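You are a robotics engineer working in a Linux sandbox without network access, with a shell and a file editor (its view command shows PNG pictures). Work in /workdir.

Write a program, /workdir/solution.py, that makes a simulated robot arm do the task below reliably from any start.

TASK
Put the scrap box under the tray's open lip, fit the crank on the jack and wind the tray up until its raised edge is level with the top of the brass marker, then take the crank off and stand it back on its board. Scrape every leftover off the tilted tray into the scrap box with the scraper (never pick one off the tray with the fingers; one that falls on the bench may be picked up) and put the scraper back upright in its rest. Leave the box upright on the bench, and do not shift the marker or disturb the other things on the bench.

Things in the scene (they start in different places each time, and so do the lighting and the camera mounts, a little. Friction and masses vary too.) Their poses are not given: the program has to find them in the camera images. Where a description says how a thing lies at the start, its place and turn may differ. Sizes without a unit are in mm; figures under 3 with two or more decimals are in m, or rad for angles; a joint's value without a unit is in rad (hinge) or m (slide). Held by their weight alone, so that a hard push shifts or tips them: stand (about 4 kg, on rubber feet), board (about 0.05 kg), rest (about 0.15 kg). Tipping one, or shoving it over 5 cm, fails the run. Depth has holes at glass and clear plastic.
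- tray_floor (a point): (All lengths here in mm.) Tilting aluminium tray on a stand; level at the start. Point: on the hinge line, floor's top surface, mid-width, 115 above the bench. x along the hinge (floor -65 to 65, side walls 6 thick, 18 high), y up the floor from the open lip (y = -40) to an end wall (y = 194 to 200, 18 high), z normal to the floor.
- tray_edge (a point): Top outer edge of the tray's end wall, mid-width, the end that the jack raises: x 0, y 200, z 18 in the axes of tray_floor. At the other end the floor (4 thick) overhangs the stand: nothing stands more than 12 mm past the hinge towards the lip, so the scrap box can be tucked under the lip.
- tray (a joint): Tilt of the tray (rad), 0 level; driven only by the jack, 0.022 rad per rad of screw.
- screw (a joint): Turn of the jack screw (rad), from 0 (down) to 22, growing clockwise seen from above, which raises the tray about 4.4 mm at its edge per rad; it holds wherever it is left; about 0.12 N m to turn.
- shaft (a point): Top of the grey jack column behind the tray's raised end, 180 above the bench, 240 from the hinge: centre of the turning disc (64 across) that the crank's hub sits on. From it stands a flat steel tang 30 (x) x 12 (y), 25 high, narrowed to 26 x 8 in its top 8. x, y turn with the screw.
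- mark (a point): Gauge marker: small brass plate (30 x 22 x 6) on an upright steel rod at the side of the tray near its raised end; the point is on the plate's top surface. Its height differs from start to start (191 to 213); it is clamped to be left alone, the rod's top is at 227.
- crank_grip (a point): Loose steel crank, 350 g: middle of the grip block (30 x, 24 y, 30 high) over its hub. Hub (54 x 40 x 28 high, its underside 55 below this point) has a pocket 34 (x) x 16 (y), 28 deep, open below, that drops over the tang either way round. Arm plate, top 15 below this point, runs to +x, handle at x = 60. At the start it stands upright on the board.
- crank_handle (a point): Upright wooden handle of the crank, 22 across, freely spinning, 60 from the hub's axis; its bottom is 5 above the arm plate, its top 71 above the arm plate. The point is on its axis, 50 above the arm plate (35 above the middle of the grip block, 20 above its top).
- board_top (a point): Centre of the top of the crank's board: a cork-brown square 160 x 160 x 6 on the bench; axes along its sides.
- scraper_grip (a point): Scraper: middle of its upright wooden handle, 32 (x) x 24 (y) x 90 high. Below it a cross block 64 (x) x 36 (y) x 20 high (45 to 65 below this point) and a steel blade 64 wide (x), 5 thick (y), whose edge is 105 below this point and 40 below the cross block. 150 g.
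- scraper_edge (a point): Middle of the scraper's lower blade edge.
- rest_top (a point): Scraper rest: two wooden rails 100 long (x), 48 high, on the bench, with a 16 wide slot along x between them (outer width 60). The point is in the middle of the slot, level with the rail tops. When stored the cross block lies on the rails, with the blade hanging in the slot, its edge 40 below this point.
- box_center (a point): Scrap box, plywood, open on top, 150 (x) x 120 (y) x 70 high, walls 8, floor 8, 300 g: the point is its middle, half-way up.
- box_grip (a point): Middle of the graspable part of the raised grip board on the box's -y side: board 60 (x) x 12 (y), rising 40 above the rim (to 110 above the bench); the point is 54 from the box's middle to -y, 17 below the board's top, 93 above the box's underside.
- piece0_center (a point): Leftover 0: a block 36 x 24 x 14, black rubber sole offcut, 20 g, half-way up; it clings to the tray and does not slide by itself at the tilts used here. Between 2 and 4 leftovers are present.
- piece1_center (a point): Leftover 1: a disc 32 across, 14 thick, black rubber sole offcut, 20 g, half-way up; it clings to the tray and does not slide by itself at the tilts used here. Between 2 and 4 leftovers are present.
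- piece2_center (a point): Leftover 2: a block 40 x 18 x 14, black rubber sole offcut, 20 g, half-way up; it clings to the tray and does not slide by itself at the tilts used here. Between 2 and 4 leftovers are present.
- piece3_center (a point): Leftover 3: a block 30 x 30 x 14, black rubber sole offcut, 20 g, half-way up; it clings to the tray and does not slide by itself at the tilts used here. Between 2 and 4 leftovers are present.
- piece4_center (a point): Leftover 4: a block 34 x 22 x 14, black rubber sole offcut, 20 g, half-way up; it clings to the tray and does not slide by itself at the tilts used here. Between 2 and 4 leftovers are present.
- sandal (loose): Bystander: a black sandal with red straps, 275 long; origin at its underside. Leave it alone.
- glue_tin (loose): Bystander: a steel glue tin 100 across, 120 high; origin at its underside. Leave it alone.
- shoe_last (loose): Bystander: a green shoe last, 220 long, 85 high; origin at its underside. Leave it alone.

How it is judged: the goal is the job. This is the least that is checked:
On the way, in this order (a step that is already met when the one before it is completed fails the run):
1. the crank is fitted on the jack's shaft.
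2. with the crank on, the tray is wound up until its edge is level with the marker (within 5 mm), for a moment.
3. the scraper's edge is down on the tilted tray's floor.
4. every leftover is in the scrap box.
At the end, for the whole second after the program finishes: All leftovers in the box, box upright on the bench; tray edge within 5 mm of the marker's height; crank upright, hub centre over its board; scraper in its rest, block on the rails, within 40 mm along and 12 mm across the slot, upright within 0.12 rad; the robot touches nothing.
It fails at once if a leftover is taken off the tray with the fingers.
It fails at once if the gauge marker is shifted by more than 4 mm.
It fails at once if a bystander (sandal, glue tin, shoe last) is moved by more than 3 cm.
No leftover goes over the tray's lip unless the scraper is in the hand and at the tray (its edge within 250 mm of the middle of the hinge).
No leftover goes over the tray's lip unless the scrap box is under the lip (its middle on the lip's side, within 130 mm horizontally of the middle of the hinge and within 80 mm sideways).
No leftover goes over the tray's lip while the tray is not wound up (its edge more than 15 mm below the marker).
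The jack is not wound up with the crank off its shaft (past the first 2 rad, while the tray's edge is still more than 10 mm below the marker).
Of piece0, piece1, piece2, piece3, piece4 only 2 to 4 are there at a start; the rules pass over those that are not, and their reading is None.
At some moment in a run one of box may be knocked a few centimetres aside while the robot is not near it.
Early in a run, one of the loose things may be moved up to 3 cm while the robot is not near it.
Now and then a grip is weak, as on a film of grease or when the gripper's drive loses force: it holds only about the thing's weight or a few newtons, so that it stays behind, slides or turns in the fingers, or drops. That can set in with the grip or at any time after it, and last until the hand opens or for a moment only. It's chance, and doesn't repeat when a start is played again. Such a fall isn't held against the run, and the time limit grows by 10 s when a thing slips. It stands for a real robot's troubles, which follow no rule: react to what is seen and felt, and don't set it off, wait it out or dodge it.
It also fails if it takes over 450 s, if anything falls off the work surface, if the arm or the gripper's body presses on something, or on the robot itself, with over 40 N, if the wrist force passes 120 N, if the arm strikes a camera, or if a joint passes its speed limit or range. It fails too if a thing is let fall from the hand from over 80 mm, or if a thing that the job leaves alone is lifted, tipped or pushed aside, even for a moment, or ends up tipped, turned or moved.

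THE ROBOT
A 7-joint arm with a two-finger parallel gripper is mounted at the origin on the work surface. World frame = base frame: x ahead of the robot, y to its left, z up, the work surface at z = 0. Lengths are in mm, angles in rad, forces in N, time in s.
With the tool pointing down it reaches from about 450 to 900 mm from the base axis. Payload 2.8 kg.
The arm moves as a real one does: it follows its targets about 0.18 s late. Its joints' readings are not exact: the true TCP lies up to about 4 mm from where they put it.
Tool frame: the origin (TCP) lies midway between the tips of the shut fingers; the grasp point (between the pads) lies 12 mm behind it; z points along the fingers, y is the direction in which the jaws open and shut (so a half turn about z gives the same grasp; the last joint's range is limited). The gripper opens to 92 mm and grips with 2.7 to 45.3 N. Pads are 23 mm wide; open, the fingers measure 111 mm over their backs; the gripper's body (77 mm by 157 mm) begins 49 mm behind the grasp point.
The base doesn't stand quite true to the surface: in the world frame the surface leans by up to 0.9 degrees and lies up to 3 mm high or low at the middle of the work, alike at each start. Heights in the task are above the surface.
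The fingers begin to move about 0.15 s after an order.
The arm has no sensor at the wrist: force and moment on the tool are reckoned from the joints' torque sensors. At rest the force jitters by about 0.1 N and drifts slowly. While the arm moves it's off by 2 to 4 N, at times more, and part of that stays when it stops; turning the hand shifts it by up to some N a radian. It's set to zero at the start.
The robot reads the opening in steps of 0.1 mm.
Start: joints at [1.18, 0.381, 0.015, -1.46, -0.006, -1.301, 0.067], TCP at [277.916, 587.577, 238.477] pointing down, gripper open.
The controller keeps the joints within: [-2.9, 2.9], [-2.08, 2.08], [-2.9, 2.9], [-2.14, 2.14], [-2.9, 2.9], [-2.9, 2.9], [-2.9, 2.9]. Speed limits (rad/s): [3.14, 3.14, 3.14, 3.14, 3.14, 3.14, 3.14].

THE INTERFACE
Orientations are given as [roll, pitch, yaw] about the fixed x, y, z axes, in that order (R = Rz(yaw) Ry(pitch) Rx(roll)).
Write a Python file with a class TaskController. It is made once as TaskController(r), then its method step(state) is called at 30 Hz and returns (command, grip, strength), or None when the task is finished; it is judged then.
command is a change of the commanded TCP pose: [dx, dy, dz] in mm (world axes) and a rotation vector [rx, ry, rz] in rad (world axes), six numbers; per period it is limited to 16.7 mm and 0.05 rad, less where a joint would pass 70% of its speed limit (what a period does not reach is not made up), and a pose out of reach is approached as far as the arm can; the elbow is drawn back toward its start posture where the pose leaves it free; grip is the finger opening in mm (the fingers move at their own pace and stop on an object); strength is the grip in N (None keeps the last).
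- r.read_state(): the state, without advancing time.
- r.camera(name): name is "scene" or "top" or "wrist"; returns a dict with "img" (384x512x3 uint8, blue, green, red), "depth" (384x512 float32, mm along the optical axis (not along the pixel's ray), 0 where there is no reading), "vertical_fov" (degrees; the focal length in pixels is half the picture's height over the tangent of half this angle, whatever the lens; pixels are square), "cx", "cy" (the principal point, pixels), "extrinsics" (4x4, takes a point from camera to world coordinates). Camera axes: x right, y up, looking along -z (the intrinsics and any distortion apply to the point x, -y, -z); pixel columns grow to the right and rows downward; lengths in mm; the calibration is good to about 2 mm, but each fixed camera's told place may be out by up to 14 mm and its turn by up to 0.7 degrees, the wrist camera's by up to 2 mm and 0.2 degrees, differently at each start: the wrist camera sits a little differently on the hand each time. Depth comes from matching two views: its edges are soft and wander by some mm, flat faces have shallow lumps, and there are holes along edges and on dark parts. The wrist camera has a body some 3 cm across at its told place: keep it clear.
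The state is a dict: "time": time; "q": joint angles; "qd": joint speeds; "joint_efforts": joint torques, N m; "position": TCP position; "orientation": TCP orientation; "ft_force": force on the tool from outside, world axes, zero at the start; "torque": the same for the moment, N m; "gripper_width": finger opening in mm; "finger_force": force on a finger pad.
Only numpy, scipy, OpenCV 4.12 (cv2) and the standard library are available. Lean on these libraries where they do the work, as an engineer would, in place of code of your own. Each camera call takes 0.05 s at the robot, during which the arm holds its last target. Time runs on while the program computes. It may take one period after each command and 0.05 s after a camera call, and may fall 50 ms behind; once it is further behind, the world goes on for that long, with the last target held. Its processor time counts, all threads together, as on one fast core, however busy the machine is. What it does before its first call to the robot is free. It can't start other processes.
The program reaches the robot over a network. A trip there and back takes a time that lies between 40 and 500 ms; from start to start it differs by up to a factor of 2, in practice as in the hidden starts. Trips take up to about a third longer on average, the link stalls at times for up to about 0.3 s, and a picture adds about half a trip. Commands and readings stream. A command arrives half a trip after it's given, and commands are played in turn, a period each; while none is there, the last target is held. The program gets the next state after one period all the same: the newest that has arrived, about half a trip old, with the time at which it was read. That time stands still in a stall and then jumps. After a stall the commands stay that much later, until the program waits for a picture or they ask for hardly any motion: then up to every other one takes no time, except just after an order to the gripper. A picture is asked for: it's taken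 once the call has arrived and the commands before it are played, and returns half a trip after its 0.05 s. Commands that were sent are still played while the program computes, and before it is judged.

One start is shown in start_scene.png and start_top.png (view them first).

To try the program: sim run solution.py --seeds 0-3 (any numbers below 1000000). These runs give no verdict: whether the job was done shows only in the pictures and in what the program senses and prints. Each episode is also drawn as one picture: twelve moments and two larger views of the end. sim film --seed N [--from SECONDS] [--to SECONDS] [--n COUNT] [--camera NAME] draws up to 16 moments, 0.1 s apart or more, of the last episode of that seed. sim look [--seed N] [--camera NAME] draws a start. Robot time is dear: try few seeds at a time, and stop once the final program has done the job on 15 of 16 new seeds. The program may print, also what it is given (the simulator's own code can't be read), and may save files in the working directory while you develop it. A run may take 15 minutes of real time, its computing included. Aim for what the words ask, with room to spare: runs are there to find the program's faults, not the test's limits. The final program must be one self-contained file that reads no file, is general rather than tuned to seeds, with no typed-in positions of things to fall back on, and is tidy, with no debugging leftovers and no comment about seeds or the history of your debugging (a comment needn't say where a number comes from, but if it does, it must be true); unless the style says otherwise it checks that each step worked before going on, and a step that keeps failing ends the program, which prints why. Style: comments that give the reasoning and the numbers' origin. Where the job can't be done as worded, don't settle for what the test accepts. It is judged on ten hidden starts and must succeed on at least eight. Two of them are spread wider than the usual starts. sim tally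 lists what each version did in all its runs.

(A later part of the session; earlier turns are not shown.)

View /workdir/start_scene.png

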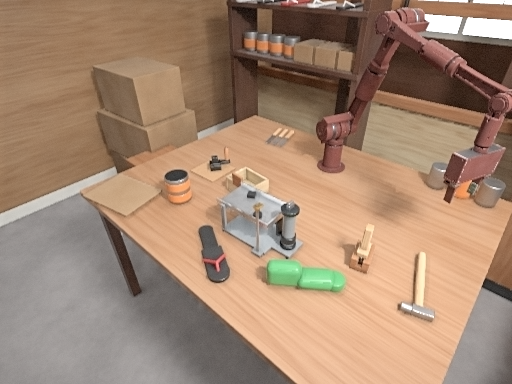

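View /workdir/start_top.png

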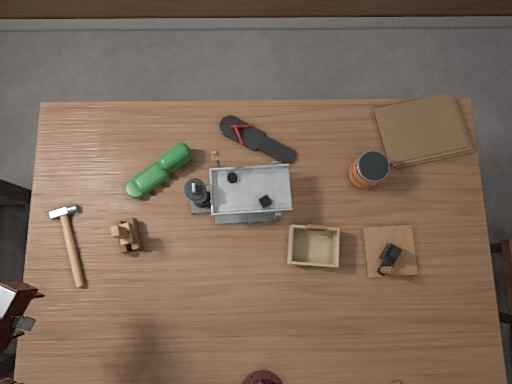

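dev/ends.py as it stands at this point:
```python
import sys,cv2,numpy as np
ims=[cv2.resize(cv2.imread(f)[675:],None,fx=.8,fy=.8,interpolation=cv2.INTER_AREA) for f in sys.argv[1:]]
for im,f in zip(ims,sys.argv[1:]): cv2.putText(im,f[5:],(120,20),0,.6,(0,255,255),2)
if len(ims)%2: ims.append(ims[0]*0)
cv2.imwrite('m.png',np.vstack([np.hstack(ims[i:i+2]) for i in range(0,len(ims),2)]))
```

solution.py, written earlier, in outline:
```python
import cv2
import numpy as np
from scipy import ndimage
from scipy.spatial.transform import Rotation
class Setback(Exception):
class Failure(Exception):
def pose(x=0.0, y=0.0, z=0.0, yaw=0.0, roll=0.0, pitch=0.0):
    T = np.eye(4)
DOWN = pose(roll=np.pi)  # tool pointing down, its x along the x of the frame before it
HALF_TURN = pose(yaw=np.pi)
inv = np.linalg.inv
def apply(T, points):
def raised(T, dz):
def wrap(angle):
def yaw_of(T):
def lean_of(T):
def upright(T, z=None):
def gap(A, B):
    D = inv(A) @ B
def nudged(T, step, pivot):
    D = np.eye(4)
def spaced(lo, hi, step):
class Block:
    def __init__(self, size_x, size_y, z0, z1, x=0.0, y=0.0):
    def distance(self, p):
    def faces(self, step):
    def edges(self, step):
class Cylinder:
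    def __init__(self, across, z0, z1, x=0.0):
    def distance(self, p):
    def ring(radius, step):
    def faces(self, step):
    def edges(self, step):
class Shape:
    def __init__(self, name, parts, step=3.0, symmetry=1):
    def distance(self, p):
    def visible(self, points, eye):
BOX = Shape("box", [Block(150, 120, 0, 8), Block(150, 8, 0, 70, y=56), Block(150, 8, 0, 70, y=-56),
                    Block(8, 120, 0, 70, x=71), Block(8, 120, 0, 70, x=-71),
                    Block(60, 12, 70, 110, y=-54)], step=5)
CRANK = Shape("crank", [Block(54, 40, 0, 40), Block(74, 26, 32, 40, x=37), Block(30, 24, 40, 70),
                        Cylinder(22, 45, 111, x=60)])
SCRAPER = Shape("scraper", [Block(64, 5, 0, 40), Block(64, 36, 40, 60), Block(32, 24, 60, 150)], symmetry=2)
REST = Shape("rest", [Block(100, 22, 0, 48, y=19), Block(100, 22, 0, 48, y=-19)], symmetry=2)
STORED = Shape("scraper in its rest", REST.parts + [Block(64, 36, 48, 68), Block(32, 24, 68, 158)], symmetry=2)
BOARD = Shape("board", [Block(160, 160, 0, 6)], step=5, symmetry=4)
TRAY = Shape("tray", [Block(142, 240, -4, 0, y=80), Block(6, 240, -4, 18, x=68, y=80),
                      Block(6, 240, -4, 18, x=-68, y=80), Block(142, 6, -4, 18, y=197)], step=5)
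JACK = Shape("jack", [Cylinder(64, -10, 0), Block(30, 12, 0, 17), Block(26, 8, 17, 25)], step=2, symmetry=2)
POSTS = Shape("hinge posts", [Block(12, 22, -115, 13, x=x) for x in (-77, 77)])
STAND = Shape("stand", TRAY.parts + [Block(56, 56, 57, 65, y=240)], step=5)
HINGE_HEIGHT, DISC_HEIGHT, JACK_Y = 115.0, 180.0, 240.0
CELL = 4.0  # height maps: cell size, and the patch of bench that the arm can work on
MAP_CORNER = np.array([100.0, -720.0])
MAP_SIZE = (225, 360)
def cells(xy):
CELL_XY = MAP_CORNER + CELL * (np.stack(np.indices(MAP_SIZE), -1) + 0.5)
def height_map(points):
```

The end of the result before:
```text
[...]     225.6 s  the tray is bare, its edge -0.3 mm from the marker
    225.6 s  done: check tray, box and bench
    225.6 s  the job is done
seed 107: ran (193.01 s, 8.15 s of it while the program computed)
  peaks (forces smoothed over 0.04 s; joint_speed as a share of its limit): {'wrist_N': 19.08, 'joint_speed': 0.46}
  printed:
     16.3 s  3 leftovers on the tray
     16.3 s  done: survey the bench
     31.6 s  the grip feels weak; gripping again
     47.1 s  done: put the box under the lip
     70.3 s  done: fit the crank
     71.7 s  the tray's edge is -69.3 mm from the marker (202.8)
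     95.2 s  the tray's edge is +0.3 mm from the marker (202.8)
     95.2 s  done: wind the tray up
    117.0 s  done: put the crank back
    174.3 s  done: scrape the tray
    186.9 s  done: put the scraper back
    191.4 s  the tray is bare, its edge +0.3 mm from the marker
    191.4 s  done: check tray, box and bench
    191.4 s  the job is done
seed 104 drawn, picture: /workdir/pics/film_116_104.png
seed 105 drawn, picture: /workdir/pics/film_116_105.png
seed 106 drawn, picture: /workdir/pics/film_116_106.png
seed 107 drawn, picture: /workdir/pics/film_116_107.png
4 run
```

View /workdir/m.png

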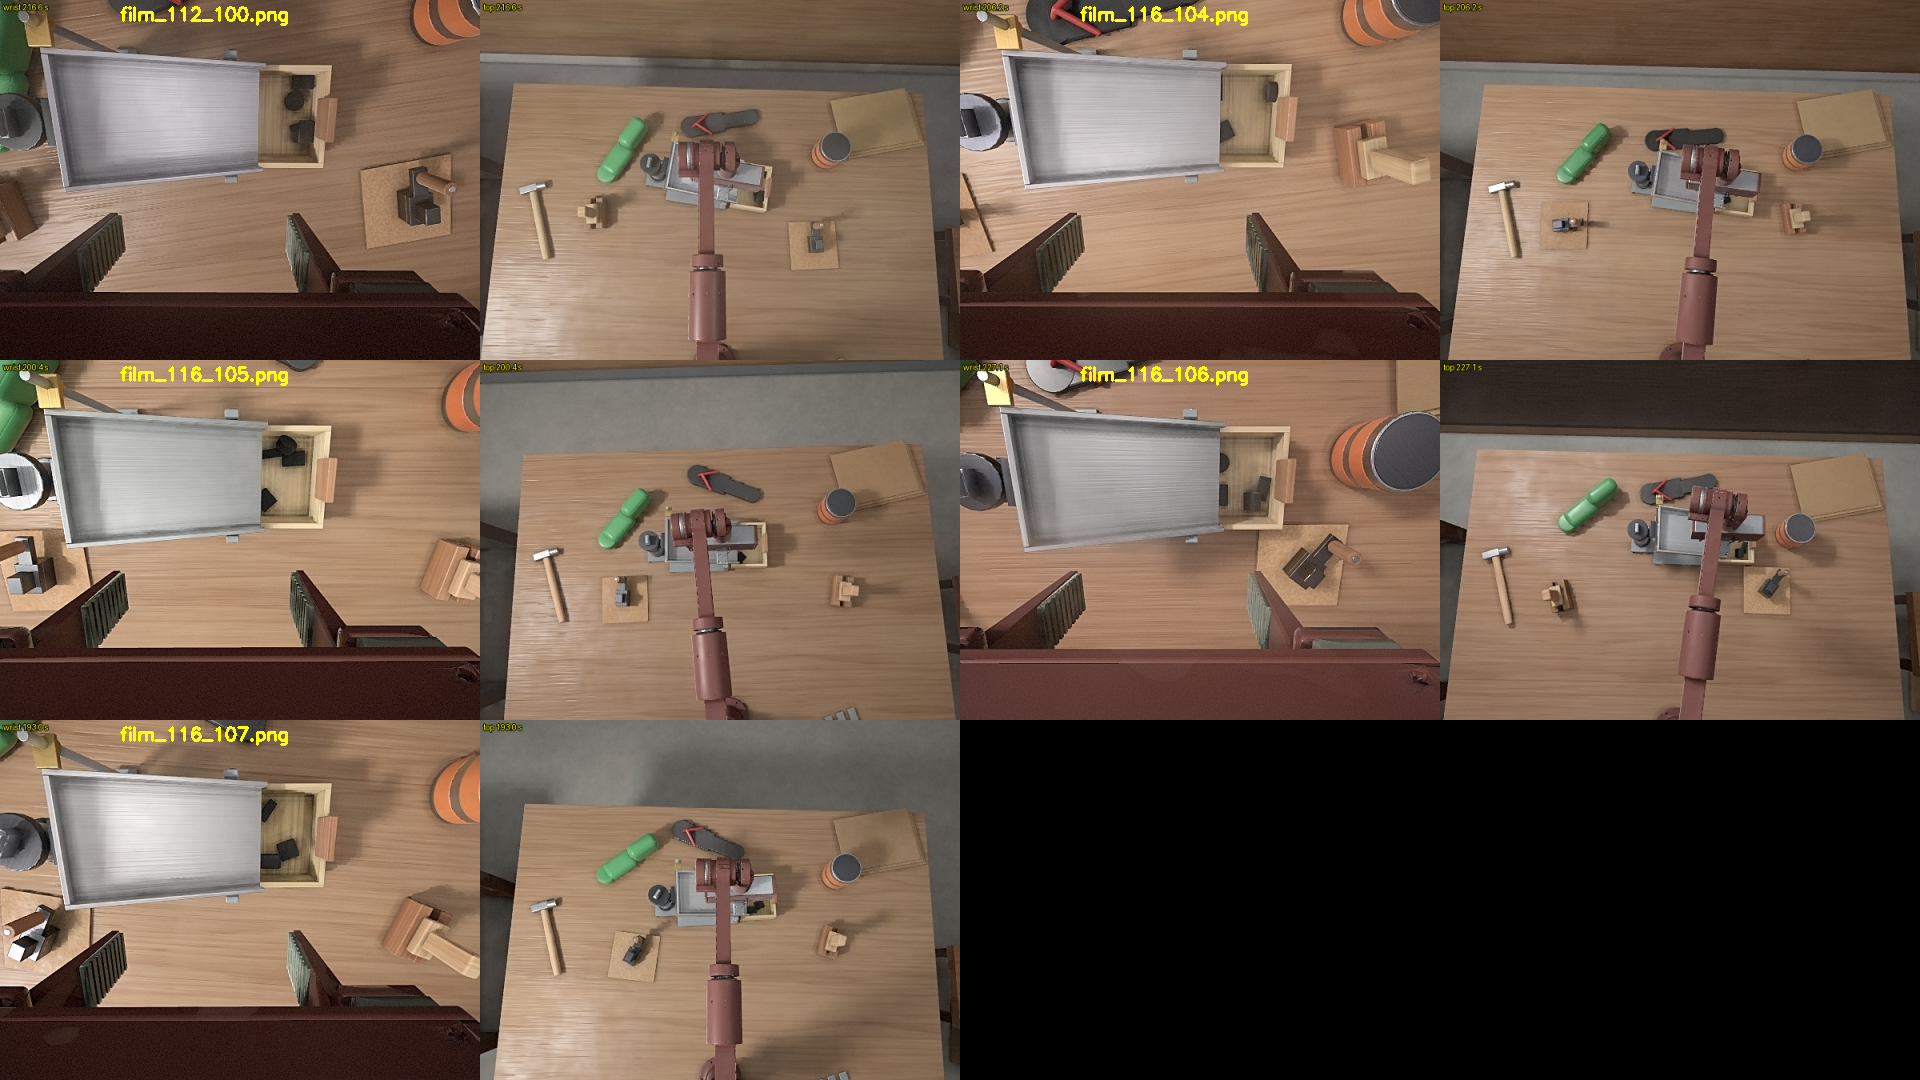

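```bash
cd /workdir && sim tally solution.py | tail -5; python3 - <<'E'
import cv2,numpy as np
o=[]
for f in ('112_100','116_104','116_106'):
    im=cv2.imread('pics/film_%s.png'%f)[675:]
    o.append(cv2.resize(im[50:330,290:520],None,fx=2.5,fy=2.5,interpolation=cv2.INTER_CUBIC))
im=np.hstack(o); im=(255*(im/255.)**.7).astype(np.uint8)
cv2.imwrite('m.png',im)
E
sim film --seed 106 --from 112 --to 150 --n 16 --camera scene
```

View /workdir/m.png

```text
version 22, dev/run3.py: 1 runs, on seeds 14; peak wrist force 15 N, highest fall 53 mm, largest shift of a thing to be left alone 0 mm
version 23, solution.py: 4 runs, on seeds 100-103; peak wrist force 32 N, highest fall 70 mm, largest shift of a thing to be left alone 0 mm
version 24, dev/run.py: 1 runs, on seeds 100; peak wrist force 18 N, highest fall 0 mm, largest shift of a thing to be left alone 5 mm
version 25, dev/run.py: 1 runs, on seeds 100; peak wrist force 11 N, highest fall 58 mm, largest shift of a thing to be left alone 0 mm
version 26, solution.py as it stands: 4 runs, on seeds 104-107; peak wrist force 19 N, highest fall 66 mm, largest shift of a thing to be left alone 0 mm
picture: /workdir/pics/part_5_106.png
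```

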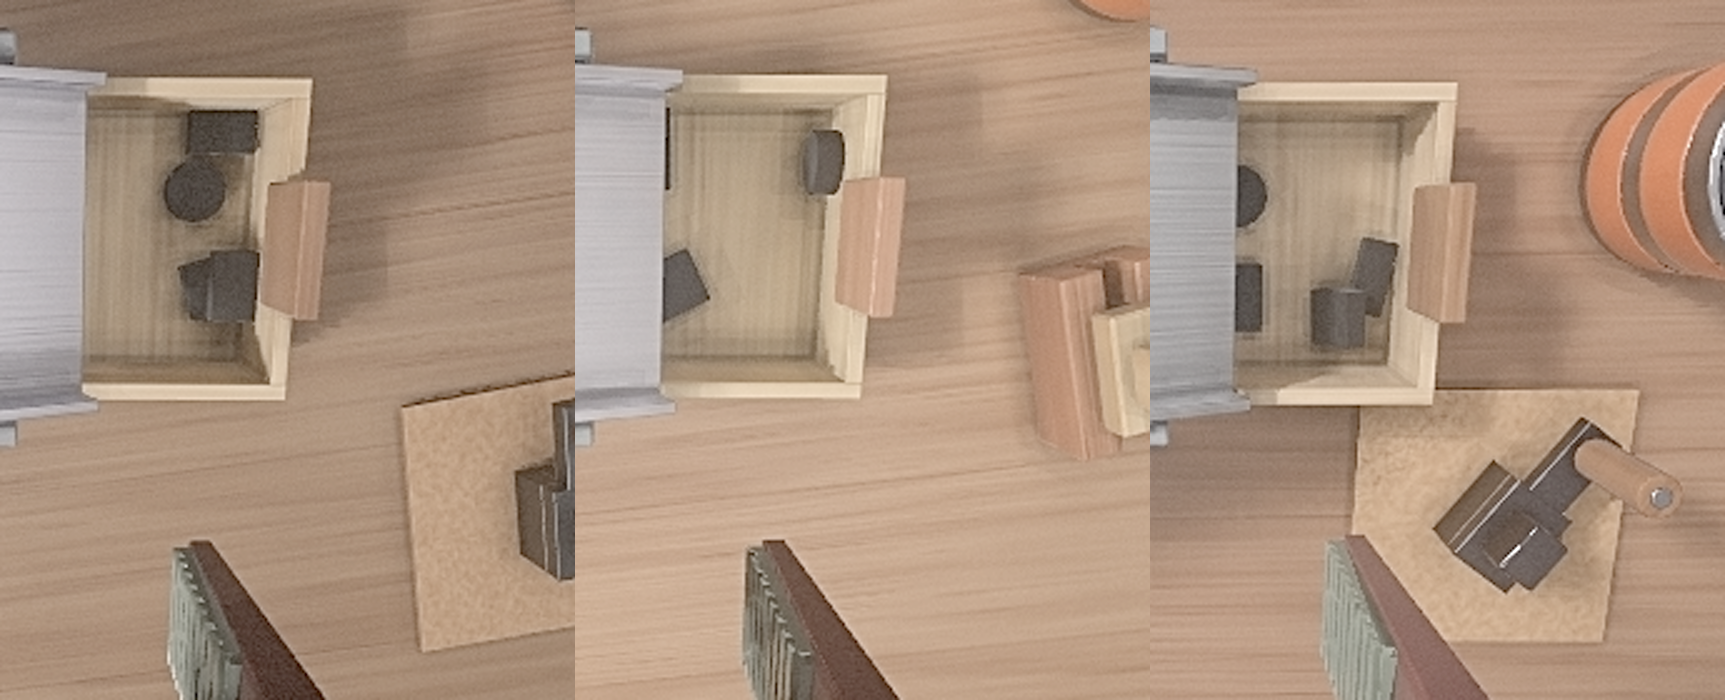

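```bash
cd /workdir && sim tally | head -30; sim --help; sim tally --help; cat data/ffbf92cf.txt | sed -n 60,140p
```

View /workdir/pics/part_5_106.png

```text
versions 1-14: 17 runs
version 15, dev/run3.py: 1 runs, on seeds 11; peak wrist force 11 N, highest fall 175 mm, largest shift of a thing to be left alone 0 mm
version 16, dev/snap.py: 40 runs, on seeds 14-53; peak wrist force 0 N, highest fall 0 mm, largest shift of a thing to be left alone 0 mm
version 17, dev/snap.py: 40 runs, on seeds 14-53; peak wrist force 0 N, highest fall 0 mm, largest shift of a thing to be left alone 0 mm
version 18, dev/run.py: 4 runs, on seeds 32,42,52-53; peak wrist force 16 N, highest fall 72 mm, largest shift of a thing to be left alone 0 mm
version 19, dev/run4.py: 1 runs, on seeds 40; peak wrist force 16 N, highest fall 120 mm, largest shift of a thing to be left alone 0 mm
version 20, dev/run2.py: 1 runs, on seeds 28; peak wrist force 8 N, highest fall 66 mm, largest shift of a thing to be left alone 0 mm
version 21, dev/run1.py: 1 runs, on seeds 13; peak wrist force 16 N, highest fall 53 mm, largest shift of a thing to be left alone 0 mm
version 22, dev/run3.py: 1 runs, on seeds 14; peak wrist force 15 N, highest fall 53 mm, largest shift of a thing to be left alone 0 mm
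version 23, solution.py: 4 runs, on seeds 100-103; peak wrist force 32 N, highest fall 70 mm, largest shift of a thing to be left alone 0 mm
version 24, dev/run.py: 1 runs, on seeds 100; peak wrist force 18 N, highest fall 0 mm, largest shift of a thing to be left alone 5 mm
version 25, dev/run.py: 1 runs, on seeds 100; peak wrist force 11 N, highest fall 58 mm, largest shift of a thing to be left alone 0 mm
version 26, solution.py as it stands: 4 runs, on seeds 104-107; peak wrist force 19 N, highest fall 66 mm, largest shift of a thing to be left alone 0 mm
usage: sim [-h] {run,look,film,tally} ...

positional arguments:
  {run,look,film,tally}

options:
  -h, --help            show this help message and exit
usage: sim tally [-h] [program]

positional arguments:
  program

options:
  -h, --help  show this help message and exit
120.4   #19 grip crank <-0.9 0.0 0.2 | 0.000 0.017 -0.000> 1.00
125.6   #20 locate crank <390.5 -330.9 2.8 | 0.000 0.000 0.045> 0.93
125.6 ** done: put the crank back
128.0   #21 locate box <577.7 -110.7 -1.7 | 0.000 0.000 -0.152> 0.96
131.3   #22 locate scraper in its rest <483.5 409.3 -0.1 | 0.000 0.000 0.061> 0.89
131.3   #22 rest  <476.4 408.5 0.1 | 0.000 0.000 0.074> 0.64
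131.3   #22 scraper  <6.2 -0.4 7.7 | -0.010 0.006 -0.008> 0.92
131.3   #22 choose scraper 0.37 <0.0 0.0 98.0 | 3.142 0.000 0.000> 24 <476.4 408.5 8.1 | 0.000 0.000 0.074>
135.4   #22 close 23.75 44.87 [-3.72  2.84  1.33]
137.6   #23 grip scraper <1.6 -0.0 0.9 | -0.000 -0.004 0.000> 0.99
140.8   #24 grip scraper <1.5 -0.0 0.9 | -0.000 -0.006 0.000> 1.00
140.8   #24 tray  <588.3 -33.1 114.9 | 0.415 0.000 -0.150> 0.93
140.8   #24 blobs [([ 30., 138.,  13.]), ([32., 36., 13.]), ([-30., 145.,  13.]), ([-32.,  43.,  13.])]
140.8   #24 locate box <576.2 -110.9 -0.1 | 0.000 0.000 -0.151> 0.87
147.6   #24 land 29.00 69.00 -2.42 [-3.74 -2.12  5.07]
154.5   #25 grip scraper <2.0 -0.0 0.9 | -0.000 -0.010 0.000> 1.00
154.5   #25 tray  <588.2 -32.9 114.6 | 0.417 0.001 -0.150> 0.94
154.5   #25 blobs [([ 30., 138.,  13.]), ([-30., 145.,  13.]), ([-32.,  42.,  13.])]
154.5   #25 locate box <576.0 -111.0 -0.6 | 0.000 0.000 -0.156> 0.88
160.5   #25 land -29.00 75.00 -1.85 [-3.42 -3.31  6.31]
167.1   #26 grip scraper <1.7 -0.0 0.9 | -0.000 -0.006 0.000> 1.00
167.1   #26 tray  <588.5 -32.9 114.6 | 0.417 0.002 -0.149> 0.96
167.1   #26 blobs [([ 30., 138.,  13.]), ([-30., 145.,  13.])]
167.1   #26 locate box <576.1 -111.0 -0.6 | 0.000 0.000 -0.156> 0.86
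173.4   #26 land 29.00 168.00 -1.95 [-4.48 -1.7   7.15]
181.7   #27 grip scraper <1.9 -0.0 0.8 | -0.000 -0.008 0.000> 1.00
181.7   #27 tray  <588.3 -32.9 114.5 | 0.418 0.001 -0.150> 0.96
181.7   #27 blobs [([-30., 145.,  13.])]
181.7   #27 locate box <576.3 -111.0 -0.5 | 0.000 0.000 -0.153> 0.83
188.0   #27 land -29.00 180.00 -1.75 [-3.2  -2.72  6.25]
196.6   #28 grip scraper <2.2 -0.0 0.5 | -0.000 -0.011 0.000> 0.98
196.6   #28 tray  <588.4 -32.9 114.5 | 0.417 0.002 -0.149> 0.97
196.6   #28 blobs []
196.6 ** done: scrape the tray
200.1   #29 grip scraper <1.5 -0.0 0.6 | -0.000 -0.003 0.000> 1.00
209.1   #30 locate scraper in its rest <476.8 408.7 0.2 | 0.000 0.000 0.066> 0.89
209.1   #30 rest  <476.8 408.1 0.5 | 0.000 0.000 0.083> 0.70
209.1   #30 scraper  <-0.5 -0.8 7.4 | -0.025 0.004 0.013> 0.93
209.1 ** done: put the scraper back
212.8   #31 locate box <578.6 -112.2 -1.3 | 0.000 0.000 -0.159> 0.91
215.0   #32 tray  <588.9 -32.7 114.3 | 0.417 -0.002 -0.152> 0.98
215.0 ** the tray is bare, its edge -0.6 mm from the marker
215.0 ** done: check tray, box and bench
215.0 ** the job is done
```

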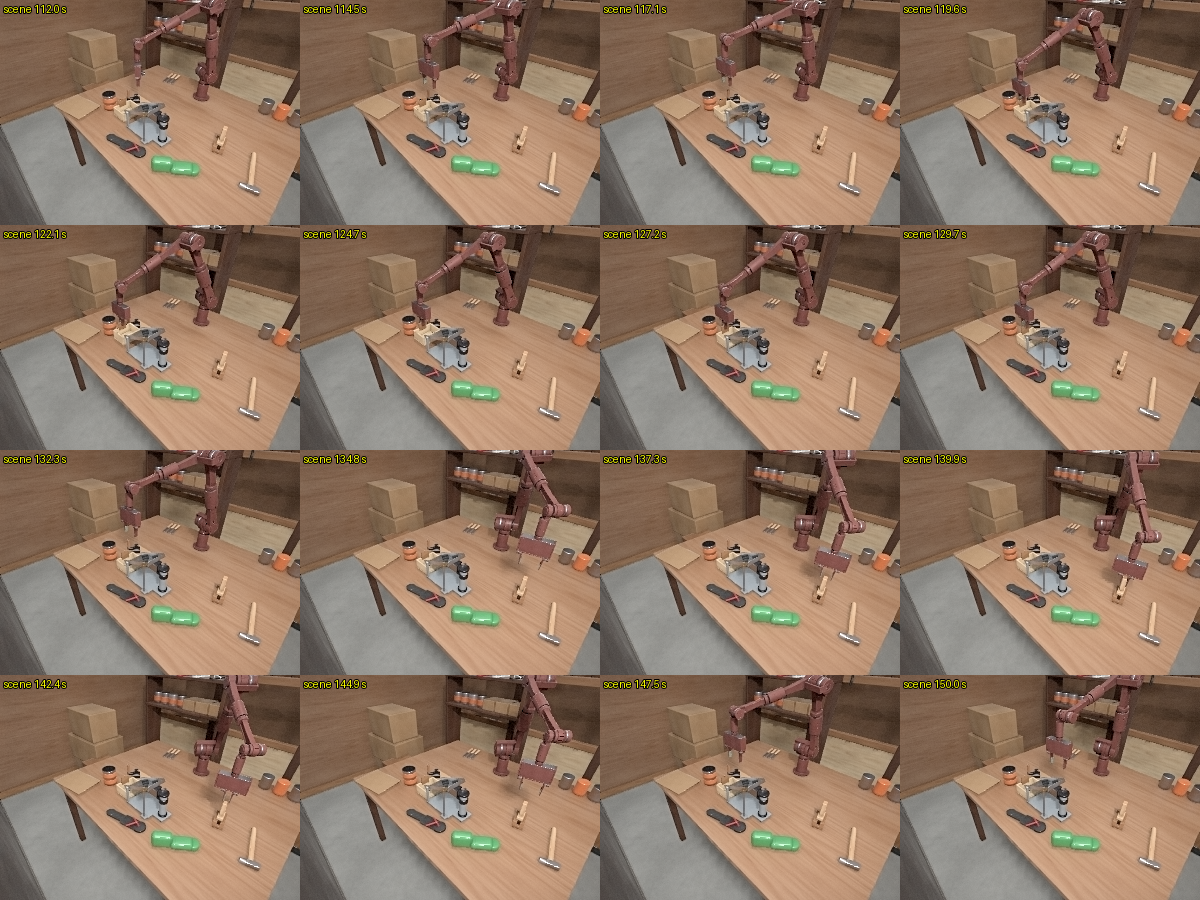

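```bash
cd /workdir && grep -A22 "^seed 14" dev/o4.txt | head -30; for f in data/*.txt; do echo $f $(grep -c "land" $f) $(grep '\*\*' $f | tail -1); done; sim run solution.py --seeds 108-111 2>&1 | tee final_c.txt; python3 dev/ends.py pics/film_*_10[89].png pics/film_*_11[01].png
```

View /workdir/m.png

```text
data/001f91c5.txt 0 73.5 data dev final_a.txt final_b.txt m.png m2.png pics solution.py start_scene.png start_top.png giving up: could not fit the crank in 6 tries
data/1211d213.txt 3 214.4 data dev final_a.txt final_b.txt m.png m2.png pics solution.py start_scene.png start_top.png the job is done
data/2a180156.txt 2 213.5 data dev final_a.txt final_b.txt m.png m2.png pics solution.py start_scene.png start_top.png the job is done
data/30b30af7.txt 2 193.5 data dev final_a.txt final_b.txt m.png m2.png pics solution.py start_scene.png start_top.png giving up: a leftover lies where the fingers cannot get at it
data/42b400fa.txt 4 185.0 data dev final_a.txt final_b.txt m.png m2.png pics solution.py start_scene.png start_top.png the job is done
data/48fe5b0e.txt 4 213.4 data dev final_a.txt final_b.txt m.png m2.png pics solution.py start_scene.png start_top.png the job is done
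data/4e8b45d0.txt 2 170.0 data dev final_a.txt final_b.txt m.png m2.png pics solution.py start_scene.png start_top.png the job is done
data/5c64c70f.txt 0 164.4 data dev final_a.txt final_b.txt m.png m2.png pics solution.py start_scene.png start_top.png giving up: the crank is nowhere to be seen
data/5fb92bb5.txt 0 130.9 data dev final_a.txt final_b.txt m.png m2.png pics solution.py start_scene.png start_top.png giving up: could not put the crank back in 6 tries
data/7a3f38ce.txt 3 199.8 data dev final_a.txt final_b.txt m.png m2.png pics solution.py start_scene.png start_top.png the job is done
data/858e65c9.txt 3 267.1 data dev final_a.txt final_b.txt m.png m2.png pics solution.py start_scene.png start_top.png the job is done
data/88f1b9b1.txt 2 211.2 data dev final_a.txt final_b.txt m.png m2.png pics solution.py start_scene.png start_top.png the job is done
data/b5d20c7a.txt 3 186.9 data dev final_a.txt final_b.txt m.png m2.png pics solution.py start_scene.png start_top.png the job is done
data/cc6ffff7.txt 3 246.0 data dev final_a.txt final_b.txt m.png m2.png pics solution.py start_scene.png start_top.png the job is done
data/e31430c4.txt 3 247.4 data dev final_a.txt final_b.txt m.png m2.png pics solution.py start_scene.png start_top.png the job is done
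data/ebc82cd6.txt 2 210.4 data dev final_a.txt final_b.txt m.png m2.png pics solution.py start_scene.png start_top.png the job is done
data/ed2654eb.txt 2 195.2 data dev final_a.txt final_b.txt m.png m2.png pics solution.py start_scene.png start_top.png the job is done
data/f9696e24.txt 2 188.2 data dev final_a.txt final_b.txt m.png m2.png pics solution.py start_scene.png start_top.png the job is done
data/ffbf92cf.txt 4 215.0 data dev final_a.txt final_b.txt m.png m2.png pics solution.py start_scene.png start_top.png the job is done
seed 108: ran (170.27 s, 9.0 s of it while the program computed)
  peaks (forces smoothed over 0.04 s; joint_speed as a share of its limit): {'wrist_N': 13.59, 'joint_speed': 0.49}
  printed:
     15.8 s  2 leftovers on the tray
     15.8 s  done: survey the bench
     42.4 s  setback while trying to put the box under the lip: the box is not square under the lip
     58.7 s  done: put the box under the lip
     81.1 s  done: fit the crank
     82.4 s  the tray's edge is -63.9 mm from the marker (198.5)
    104.4 s  the tray's edge is +0.8 mm from the marker (198.2)
    104.4 s  done: wind the tray up
    124.7 s  done: put the crank back
    153.2 s  done: scrape the tray
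    164.6 s  done: put the scraper back
    168.8 s  the tray is bare, its edge +0.4 mm from the marker
    168.8 s  done: check tray, box and bench
    168.8 s  the job is done
seed 109: ran (176.92 s, 7.92 s of it while the program computed)
  peaks (forces smoothed over 0.04 s; joint_speed as a share of its limit): {'wrist_N': 9.01, 'joint_speed': 0.42}
  printed:
     16.1 s  2 leftovers on the tray
     16.1 s  done: survey the bench
     42.5 s  done: put the box under the lip
     67.5 s  done: fit the crank
     68.9 s  the tray's edge is -71.3 mm from the marker (205.4)
     93.3 s  the tray's edge is +0.1 mm from the marker (205.5)
     93.3 s  done: wind the tray up
    115.2 s  done: put the crank back
    157.7 s  done: scrape the tray
    169.8 s  done: put the scraper back
    175.4 s  the tray is bare, its edge -0.7 mm from the marker
    175.4 s  done: check tray, box and bench
    175.4 s  the job is done
seed 110: ran (213.38 s, 9.32 s of it while the program computed)
  peaks (forces smoothed over 0.04 s; joint_speed as a share of its limit): {'wrist_N': 10.0, 'joint_speed': 0.42}
  printed:
     16.6 s  3 leftovers on the tray
     16.6 s  done: survey the bench
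     43.0 s  setback while trying to put the box under the lip: the box is not square under the lip
     49.9 s  the grip feels weak; gripping again
     63.1 s  done: put the box under the lip
     86.9 s  done: fit the crank
     88.4 s  the tray's edge is -63.2 mm from the marker (196.7)
    111.6 s  the tray's edge is +0.2 mm from the marker (196.8)
    111.6 s  done: wind the tray up
    134.4 s  done: put the crank back
    194.7 s  done: scrape the tray
    207.1 s  done: put the scraper back
    211.8 s  the tray is bare, its edge -0.5 mm from the marker
    211.8 s  done: check tray, box and bench
    211.8 s  the job is done
seed 111: ran (207.25 s, 8.77 s of it while the program computed)
  peaks (forces smoothed over 0.04 s; joint_speed as a share of its limit): {'wrist_N': 16.01, 'joint_speed': 0.47}
  printed:
     16.2 s  3 leftovers on the tray
     16.2 s  done: survey the bench
     43.8 s  setback while trying to put the box under the lip: the box is not square under the lip
     61.5 s  done: put the box under the lip
     84.0 s  done: fit the crank
     85.4 s  the tray's edge is -74.8 mm from the marker (208.7)
    111.2 s  the tray's edge is +0.0 mm from the marker (208.9)
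    111.2 s  done: wind the tray up
    121.1 s  setback while trying to put the crank back: the crank slipped as it was lifted
    141.7 s  done: put the crank back
    186.1 s  done: scrape the tray
    199.2 s  done: put the scraper back
    205.7 s  the tray is bare, its edge -0.3 mm from the marker
    205.7 s  done: check tray, box and bench
    205.7 s  the job is done
seed 108 drawn, picture: /workdir/pics/film_120_108.png
seed 109 drawn, picture: /workdir/pics/film_120_109.png
seed 110 drawn, picture: /workdir/pics/film_120_110.png
seed 111 drawn, picture: /workdir/pics/film_120_111.png
4 run
```

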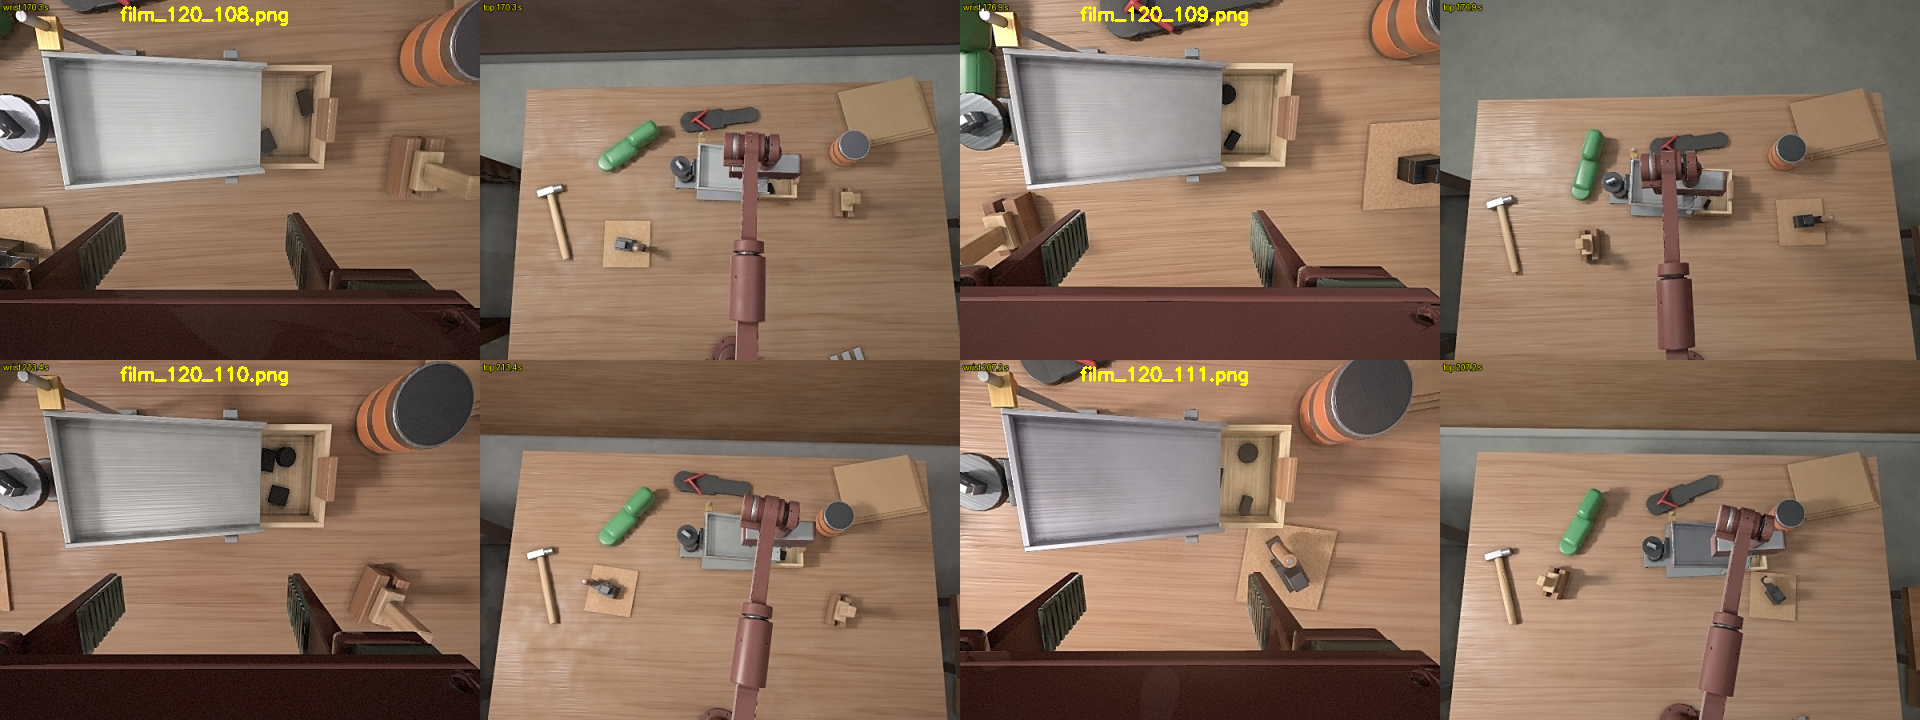

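```bash
cd /workdir && sim run solution.py --seeds 112-115 2>&1 | tee final_d.txt; python3 dev/ends.py pics/film_*_11[2345].png; sim tally solution.py | tail -1
```

View /workdir/m.png

```text
seed 112: ran (193.82 s, 8.64 s of it while the program computed)
  peaks (forces smoothed over 0.04 s; joint_speed as a share of its limit): {'wrist_N': 9.29, 'joint_speed': 0.4}
  printed:
     16.1 s  3 leftovers on the tray
     16.1 s  done: survey the bench
     44.0 s  setback while trying to put the box under the lip: the box is not square under the lip
     61.7 s  done: put the box under the lip
     86.2 s  done: fit the crank
     87.6 s  the tray's edge is -59.5 mm from the marker (192.9)
    110.2 s  the tray's edge is -0.0 mm from the marker (192.8)
    110.2 s  done: wind the tray up
    132.1 s  done: put the crank back
    174.9 s  done: scrape the tray
    187.6 s  done: put the scraper back
    192.2 s  the tray is bare, its edge -0.6 mm from the marker
    192.2 s  done: check tray, box and bench
    192.2 s  the job is done
seed 113: ran (165.37 s, 7.02 s of it while the program computed)
  peaks (forces smoothed over 0.04 s; joint_speed as a share of its limit): {'wrist_N': 10.42, 'joint_speed': 0.46}
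  printed:
     15.9 s  2 leftovers on the tray
     15.9 s  done: survey the bench
     42.1 s  done: put the box under the lip
     66.9 s  done: fit the crank
     68.3 s  the tray's edge is -68.5 mm from the marker (203.2)
     91.8 s  the tray's edge is +0.5 mm from the marker (203.0)
     91.8 s  done: wind the tray up
    114.5 s  done: put the crank back
    145.1 s  done: scrape the tray
    157.7 s  done: put the scraper back
    163.8 s  the tray is bare, its edge -0.5 mm from the marker
    163.8 s  done: check tray, box and bench
    163.8 s  the job is done
seed 114: ran (184.88 s, 8.45 s of it while the program computed)
  peaks (forces smoothed over 0.04 s; joint_speed as a share of its limit): {'wrist_N': 10.89, 'joint_speed': 0.42}
  printed:
     15.3 s  3 leftovers on the tray
     15.3 s  done: survey the bench
     36.6 s  done: put the box under the lip
     60.4 s  done: fit the crank
     61.6 s  the tray's edge is -71.6 mm from the marker (205.7)
     85.4 s  the tray's edge is -0.0 mm from the marker (205.9)
     85.4 s  done: wind the tray up
    107.0 s  done: put the crank back
    165.8 s  done: scrape the tray
    177.6 s  done: put the scraper back
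    183.4 s  the tray is bare, its edge -0.5 mm from the marker
    183.4 s  done: check tray, box and bench
    183.4 s  the job is done
seed 115: ran (151.65 s, 7.45 s of it while the program computed)
  peaks (forces smoothed over 0.04 s; joint_speed as a share of its limit): {'wrist_N': 9.26, 'joint_speed': 0.41}
  printed:
     15.8 s  2 leftovers on the tray
     15.8 s  done: survey the bench
     39.8 s  done: put the box under the lip
     62.5 s  done: fit the crank
     63.7 s  the tray's edge is -58.0 mm from the marker (191.4)
     84.0 s  the tray's edge is +0.2 mm from the marker (191.2)
     84.0 s  done: wind the tray up
    103.2 s  done: put the crank back
    134.0 s  done: scrape the tray
    145.8 s  done: put the scraper back
    150.1 s  the tray is bare, its edge -0.1 mm from the marker
    150.1 s  done: check tray, box and bench
    150.1 s  the job is done
seed 112 drawn, picture: /workdir/pics/film_124_112.png
seed 113 drawn, picture: /workdir/pics/film_124_113.png
seed 114 drawn, picture: /workdir/pics/film_124_114.png
seed 115 drawn, picture: /workdir/pics/film_124_115.png
4 run
version 26, solution.py as it stands: 12 runs, on seeds 104-115; peak wrist force 19 N, highest fall 74 mm, largest shift of a thing to be left alone 0 mm
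```

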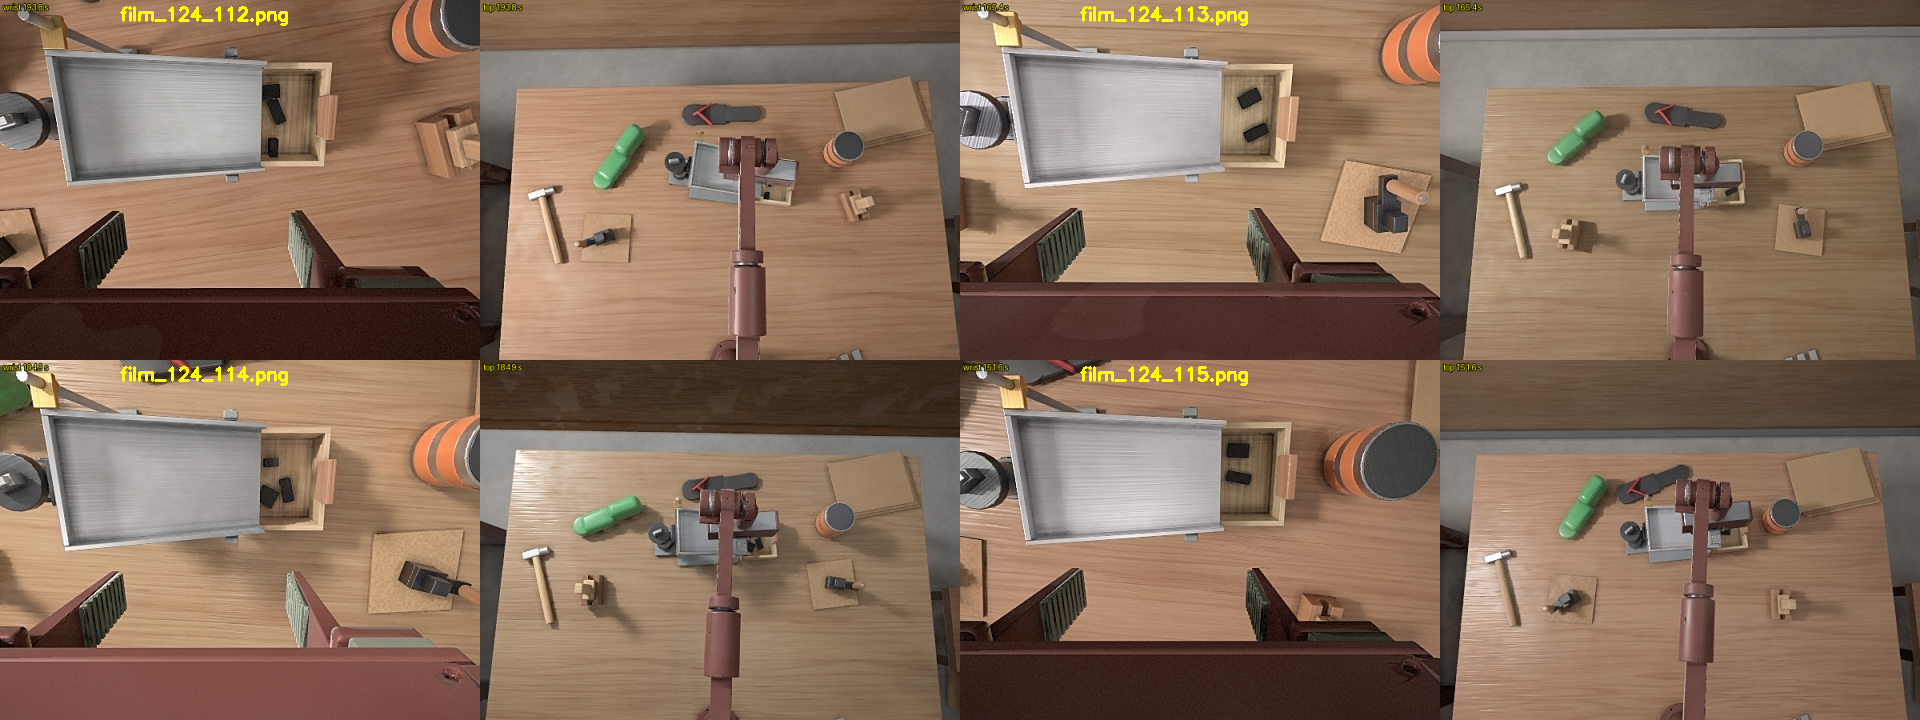

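```bash
cd /workdir && sim run solution.py --seeds 116-119 2>&1 | tee final_e.txt; python3 dev/ends.py pics/film_*_11[6789].png; sim tally solution.py | tail -1
```

View /workdir/m.png

```text
seed 116: ran (172.84 s, 8.47 s of it while the program computed)
  peaks (forces smoothed over 0.04 s; joint_speed as a share of its limit): {'wrist_N': 13.26, 'joint_speed': 0.41}
  printed:
     15.6 s  2 leftovers on the tray
     15.6 s  done: survey the bench
     40.2 s  done: put the box under the lip
     60.9 s  done: fit the crank
     62.2 s  the tray's edge is -69.2 mm from the marker (202.6)
     85.0 s  the tray's edge is +0.1 mm from the marker (202.5)
     85.0 s  done: wind the tray up
    105.5 s  done: put the crank back
    115.8 s  the grip feels weak; gripping again
    154.6 s  done: scrape the tray
    166.7 s  done: put the scraper back
    171.3 s  the tray is bare, its edge -0.4 mm from the marker
    171.3 s  done: check tray, box and bench
    171.3 s  the job is done
seed 117: ran (69.88 s, 7.0 s of it while the program computed)
  peaks (forces smoothed over 0.04 s; joint_speed as a share of its limit): {'wrist_N': 7.56, 'joint_speed': 0.41}
  printed:
     15.4 s  2 leftovers on the tray
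     15.4 s  done: survey the bench
     25.8 s  the grip feels weak; gripping again
     42.4 s  setback while trying to put the box under the lip: the box is not seen standing on the bench
     46.1 s  setback while trying to put the box under the lip: the box is not seen standing on the bench
     49.8 s  setback while trying to put the box under the lip: the box is not seen standing on the bench
     53.5 s  setback while trying to put the box under the lip: the box is not seen standing on the bench
     57.2 s  setback while trying to put the box under the lip: the box is not seen standing on the bench
     60.9 s  setback while trying to put the box under the lip: the box is not seen standing on the bench
     64.7 s  setback while trying to put the box under the lip: the box is not seen standing on the bench
     68.3 s  setback while trying to put the box under the lip: the box is not seen standing on the bench
     68.3 s  giving up: could not put the box under the lip in 8 tries
seed 118: ran (216.02 s, 8.92 s of it while the program computed)
  peaks (forces smoothed over 0.04 s; joint_speed as a share of its limit): {'wrist_N': 20.19, 'joint_speed': 0.47}
  printed:
     15.7 s  2 leftovers on the tray
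     15.7 s  done: survey the bench
     41.7 s  done: put the box under the lip
     63.2 s  done: fit the crank
     64.6 s  the tray's edge is -69.3 mm from the marker (202.6)
     89.1 s  the tray's edge is +0.1 mm from the marker (202.6)
     89.1 s  done: wind the tray up
    109.7 s  done: put the crank back
    126.0 s  setback while trying to scrape the tray: the box has been moved
    197.3 s  done: scrape the tray
    209.7 s  done: put the scraper back
    214.5 s  the tray is bare, its edge -0.8 mm from the marker
    214.5 s  done: check tray, box and bench
    214.5 s  the job is done
seed 119: ran (201.29 s, 9.29 s of it while the program computed)
  peaks (forces smoothed over 0.04 s; joint_speed as a share of its limit): {'wrist_N': 11.68, 'joint_speed': 0.48}
  printed:
     15.1 s  2 leftovers on the tray
     15.1 s  done: survey the bench
     41.8 s  setback while trying to put the box under the lip: the box is not square under the lip
     58.5 s  done: put the box under the lip
     80.8 s  done: fit the crank
     82.1 s  the tray's edge is -74.7 mm from the marker (208.5)
    106.9 s  the tray's edge is +0.0 mm from the marker (208.6)
    106.9 s  done: wind the tray up
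    125.8 s  done: put the crank back
    141.6 s  setback while trying to scrape the tray: the scraper has slipped in the fingers
    182.4 s  done: scrape the tray
    194.1 s  done: put the scraper back
    199.8 s  the tray is bare, its edge -0.8 mm from the marker
    199.8 s  done: check tray, box and bench
    199.8 s  the job is done
seed 116 drawn, picture: /workdir/pics/film_128_116.png
seed 117 drawn, picture: /workdir/pics/film_128_117.png
seed 118 drawn, picture: /workdir/pics/film_128_118.png
seed 119 drawn, picture: /workdir/pics/film_128_119.png
4 run
version 26, solution.py as it stands: 16 runs, on seeds 104-119; peak wrist force 20 N, highest fall 74 mm, largest shift of a thing to be left alone 2 mm
```

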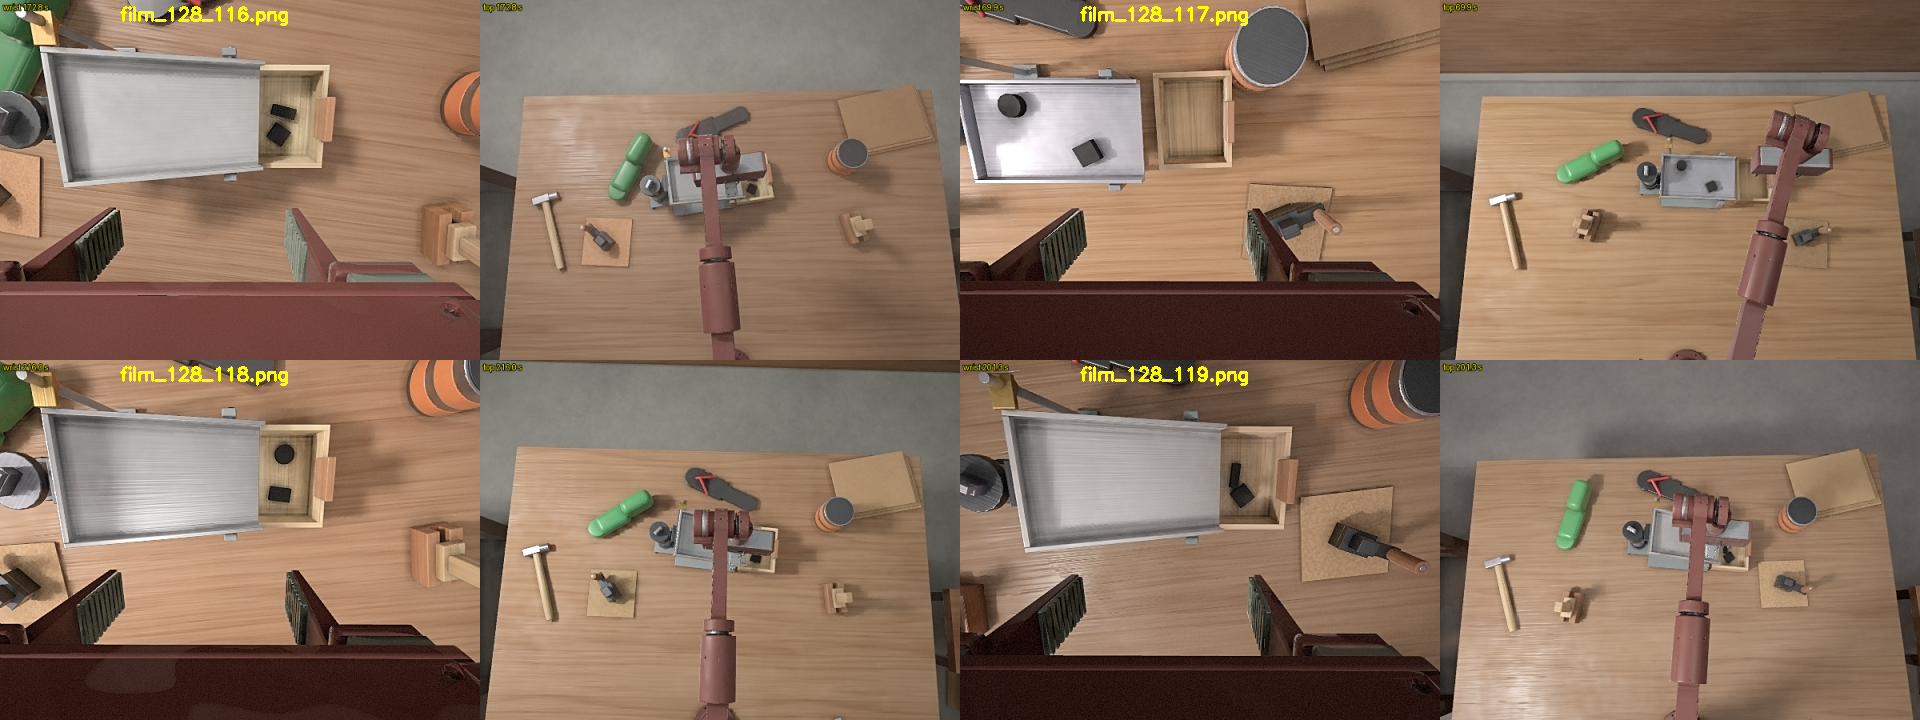

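```bash
cd /workdir && sim film --seed 117 --from 33 --to 42 --n 12 --camera wrist; python3 - <<'E'
from solution import *
TIN=Shape('tin',[Cylinder(100,0,120)])
B=pose(600,-200,0,0)
for g in (0,5,10,15,25,40):
    d=np.array([.45,-.89]); c=np.array([675,-260])+d*(50+g)
    H=stamped(stamped(np.zeros(MAP_SIZE),Shape('b',BOX.parts,2),B),TIN,pose(*c))
    T,cost=match(BOX,0,H,np.array([600,-150,0]),110); print(g,np.round(gap(T,B),2),round(cost,2))
E
grep -nE "trace|seed|debug|open\(" solution.py; sim tally solution.py | tail -1; rm -f final_?.txt m2.png
```

```text
picture: /workdir/pics/part_6_117.png
0 [2.83 0.  ] 0.54
5 [2.83 0.  ] 0.43
10 [2.83 0.  ] 0.36
15 [2.83 0.  ] 0.33
25 [2.83 0.  ] 0.32
40 [2.83 0.  ] 0.32
version 26, solution.py as it stands: 16 runs, on seeds 104-119; peak wrist force 20 N, highest fall 74 mm, largest shift of a thing to be left alone 2 mm
```

View /workdir/pics/part_6_117.png

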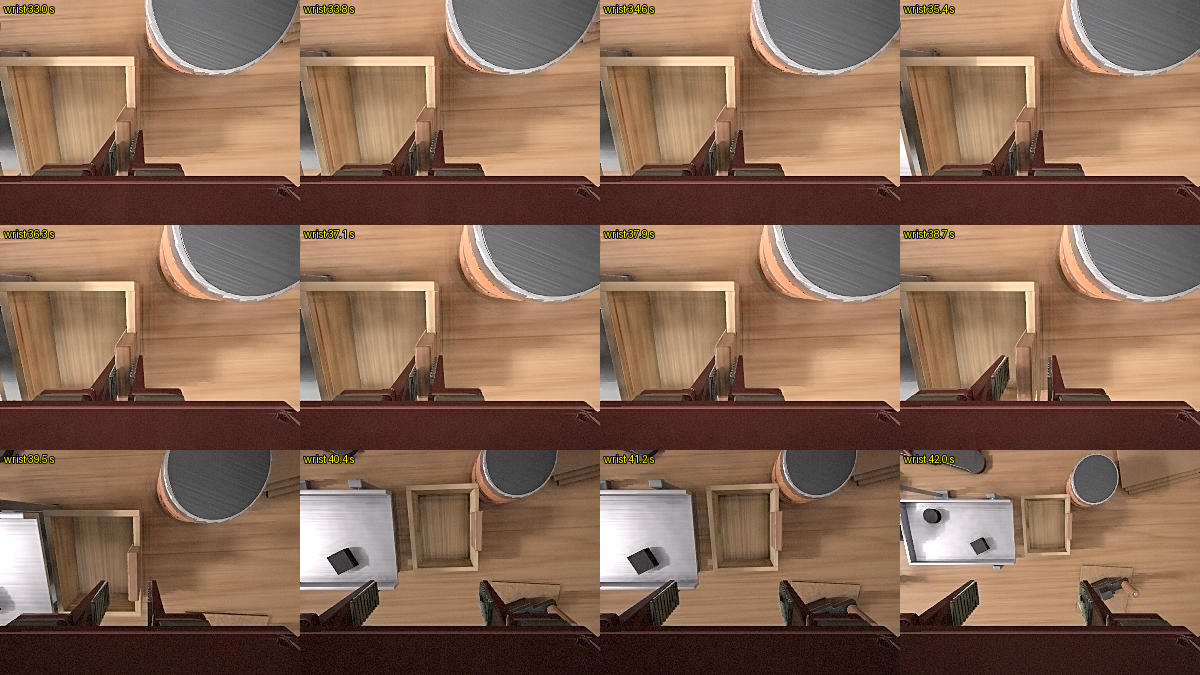

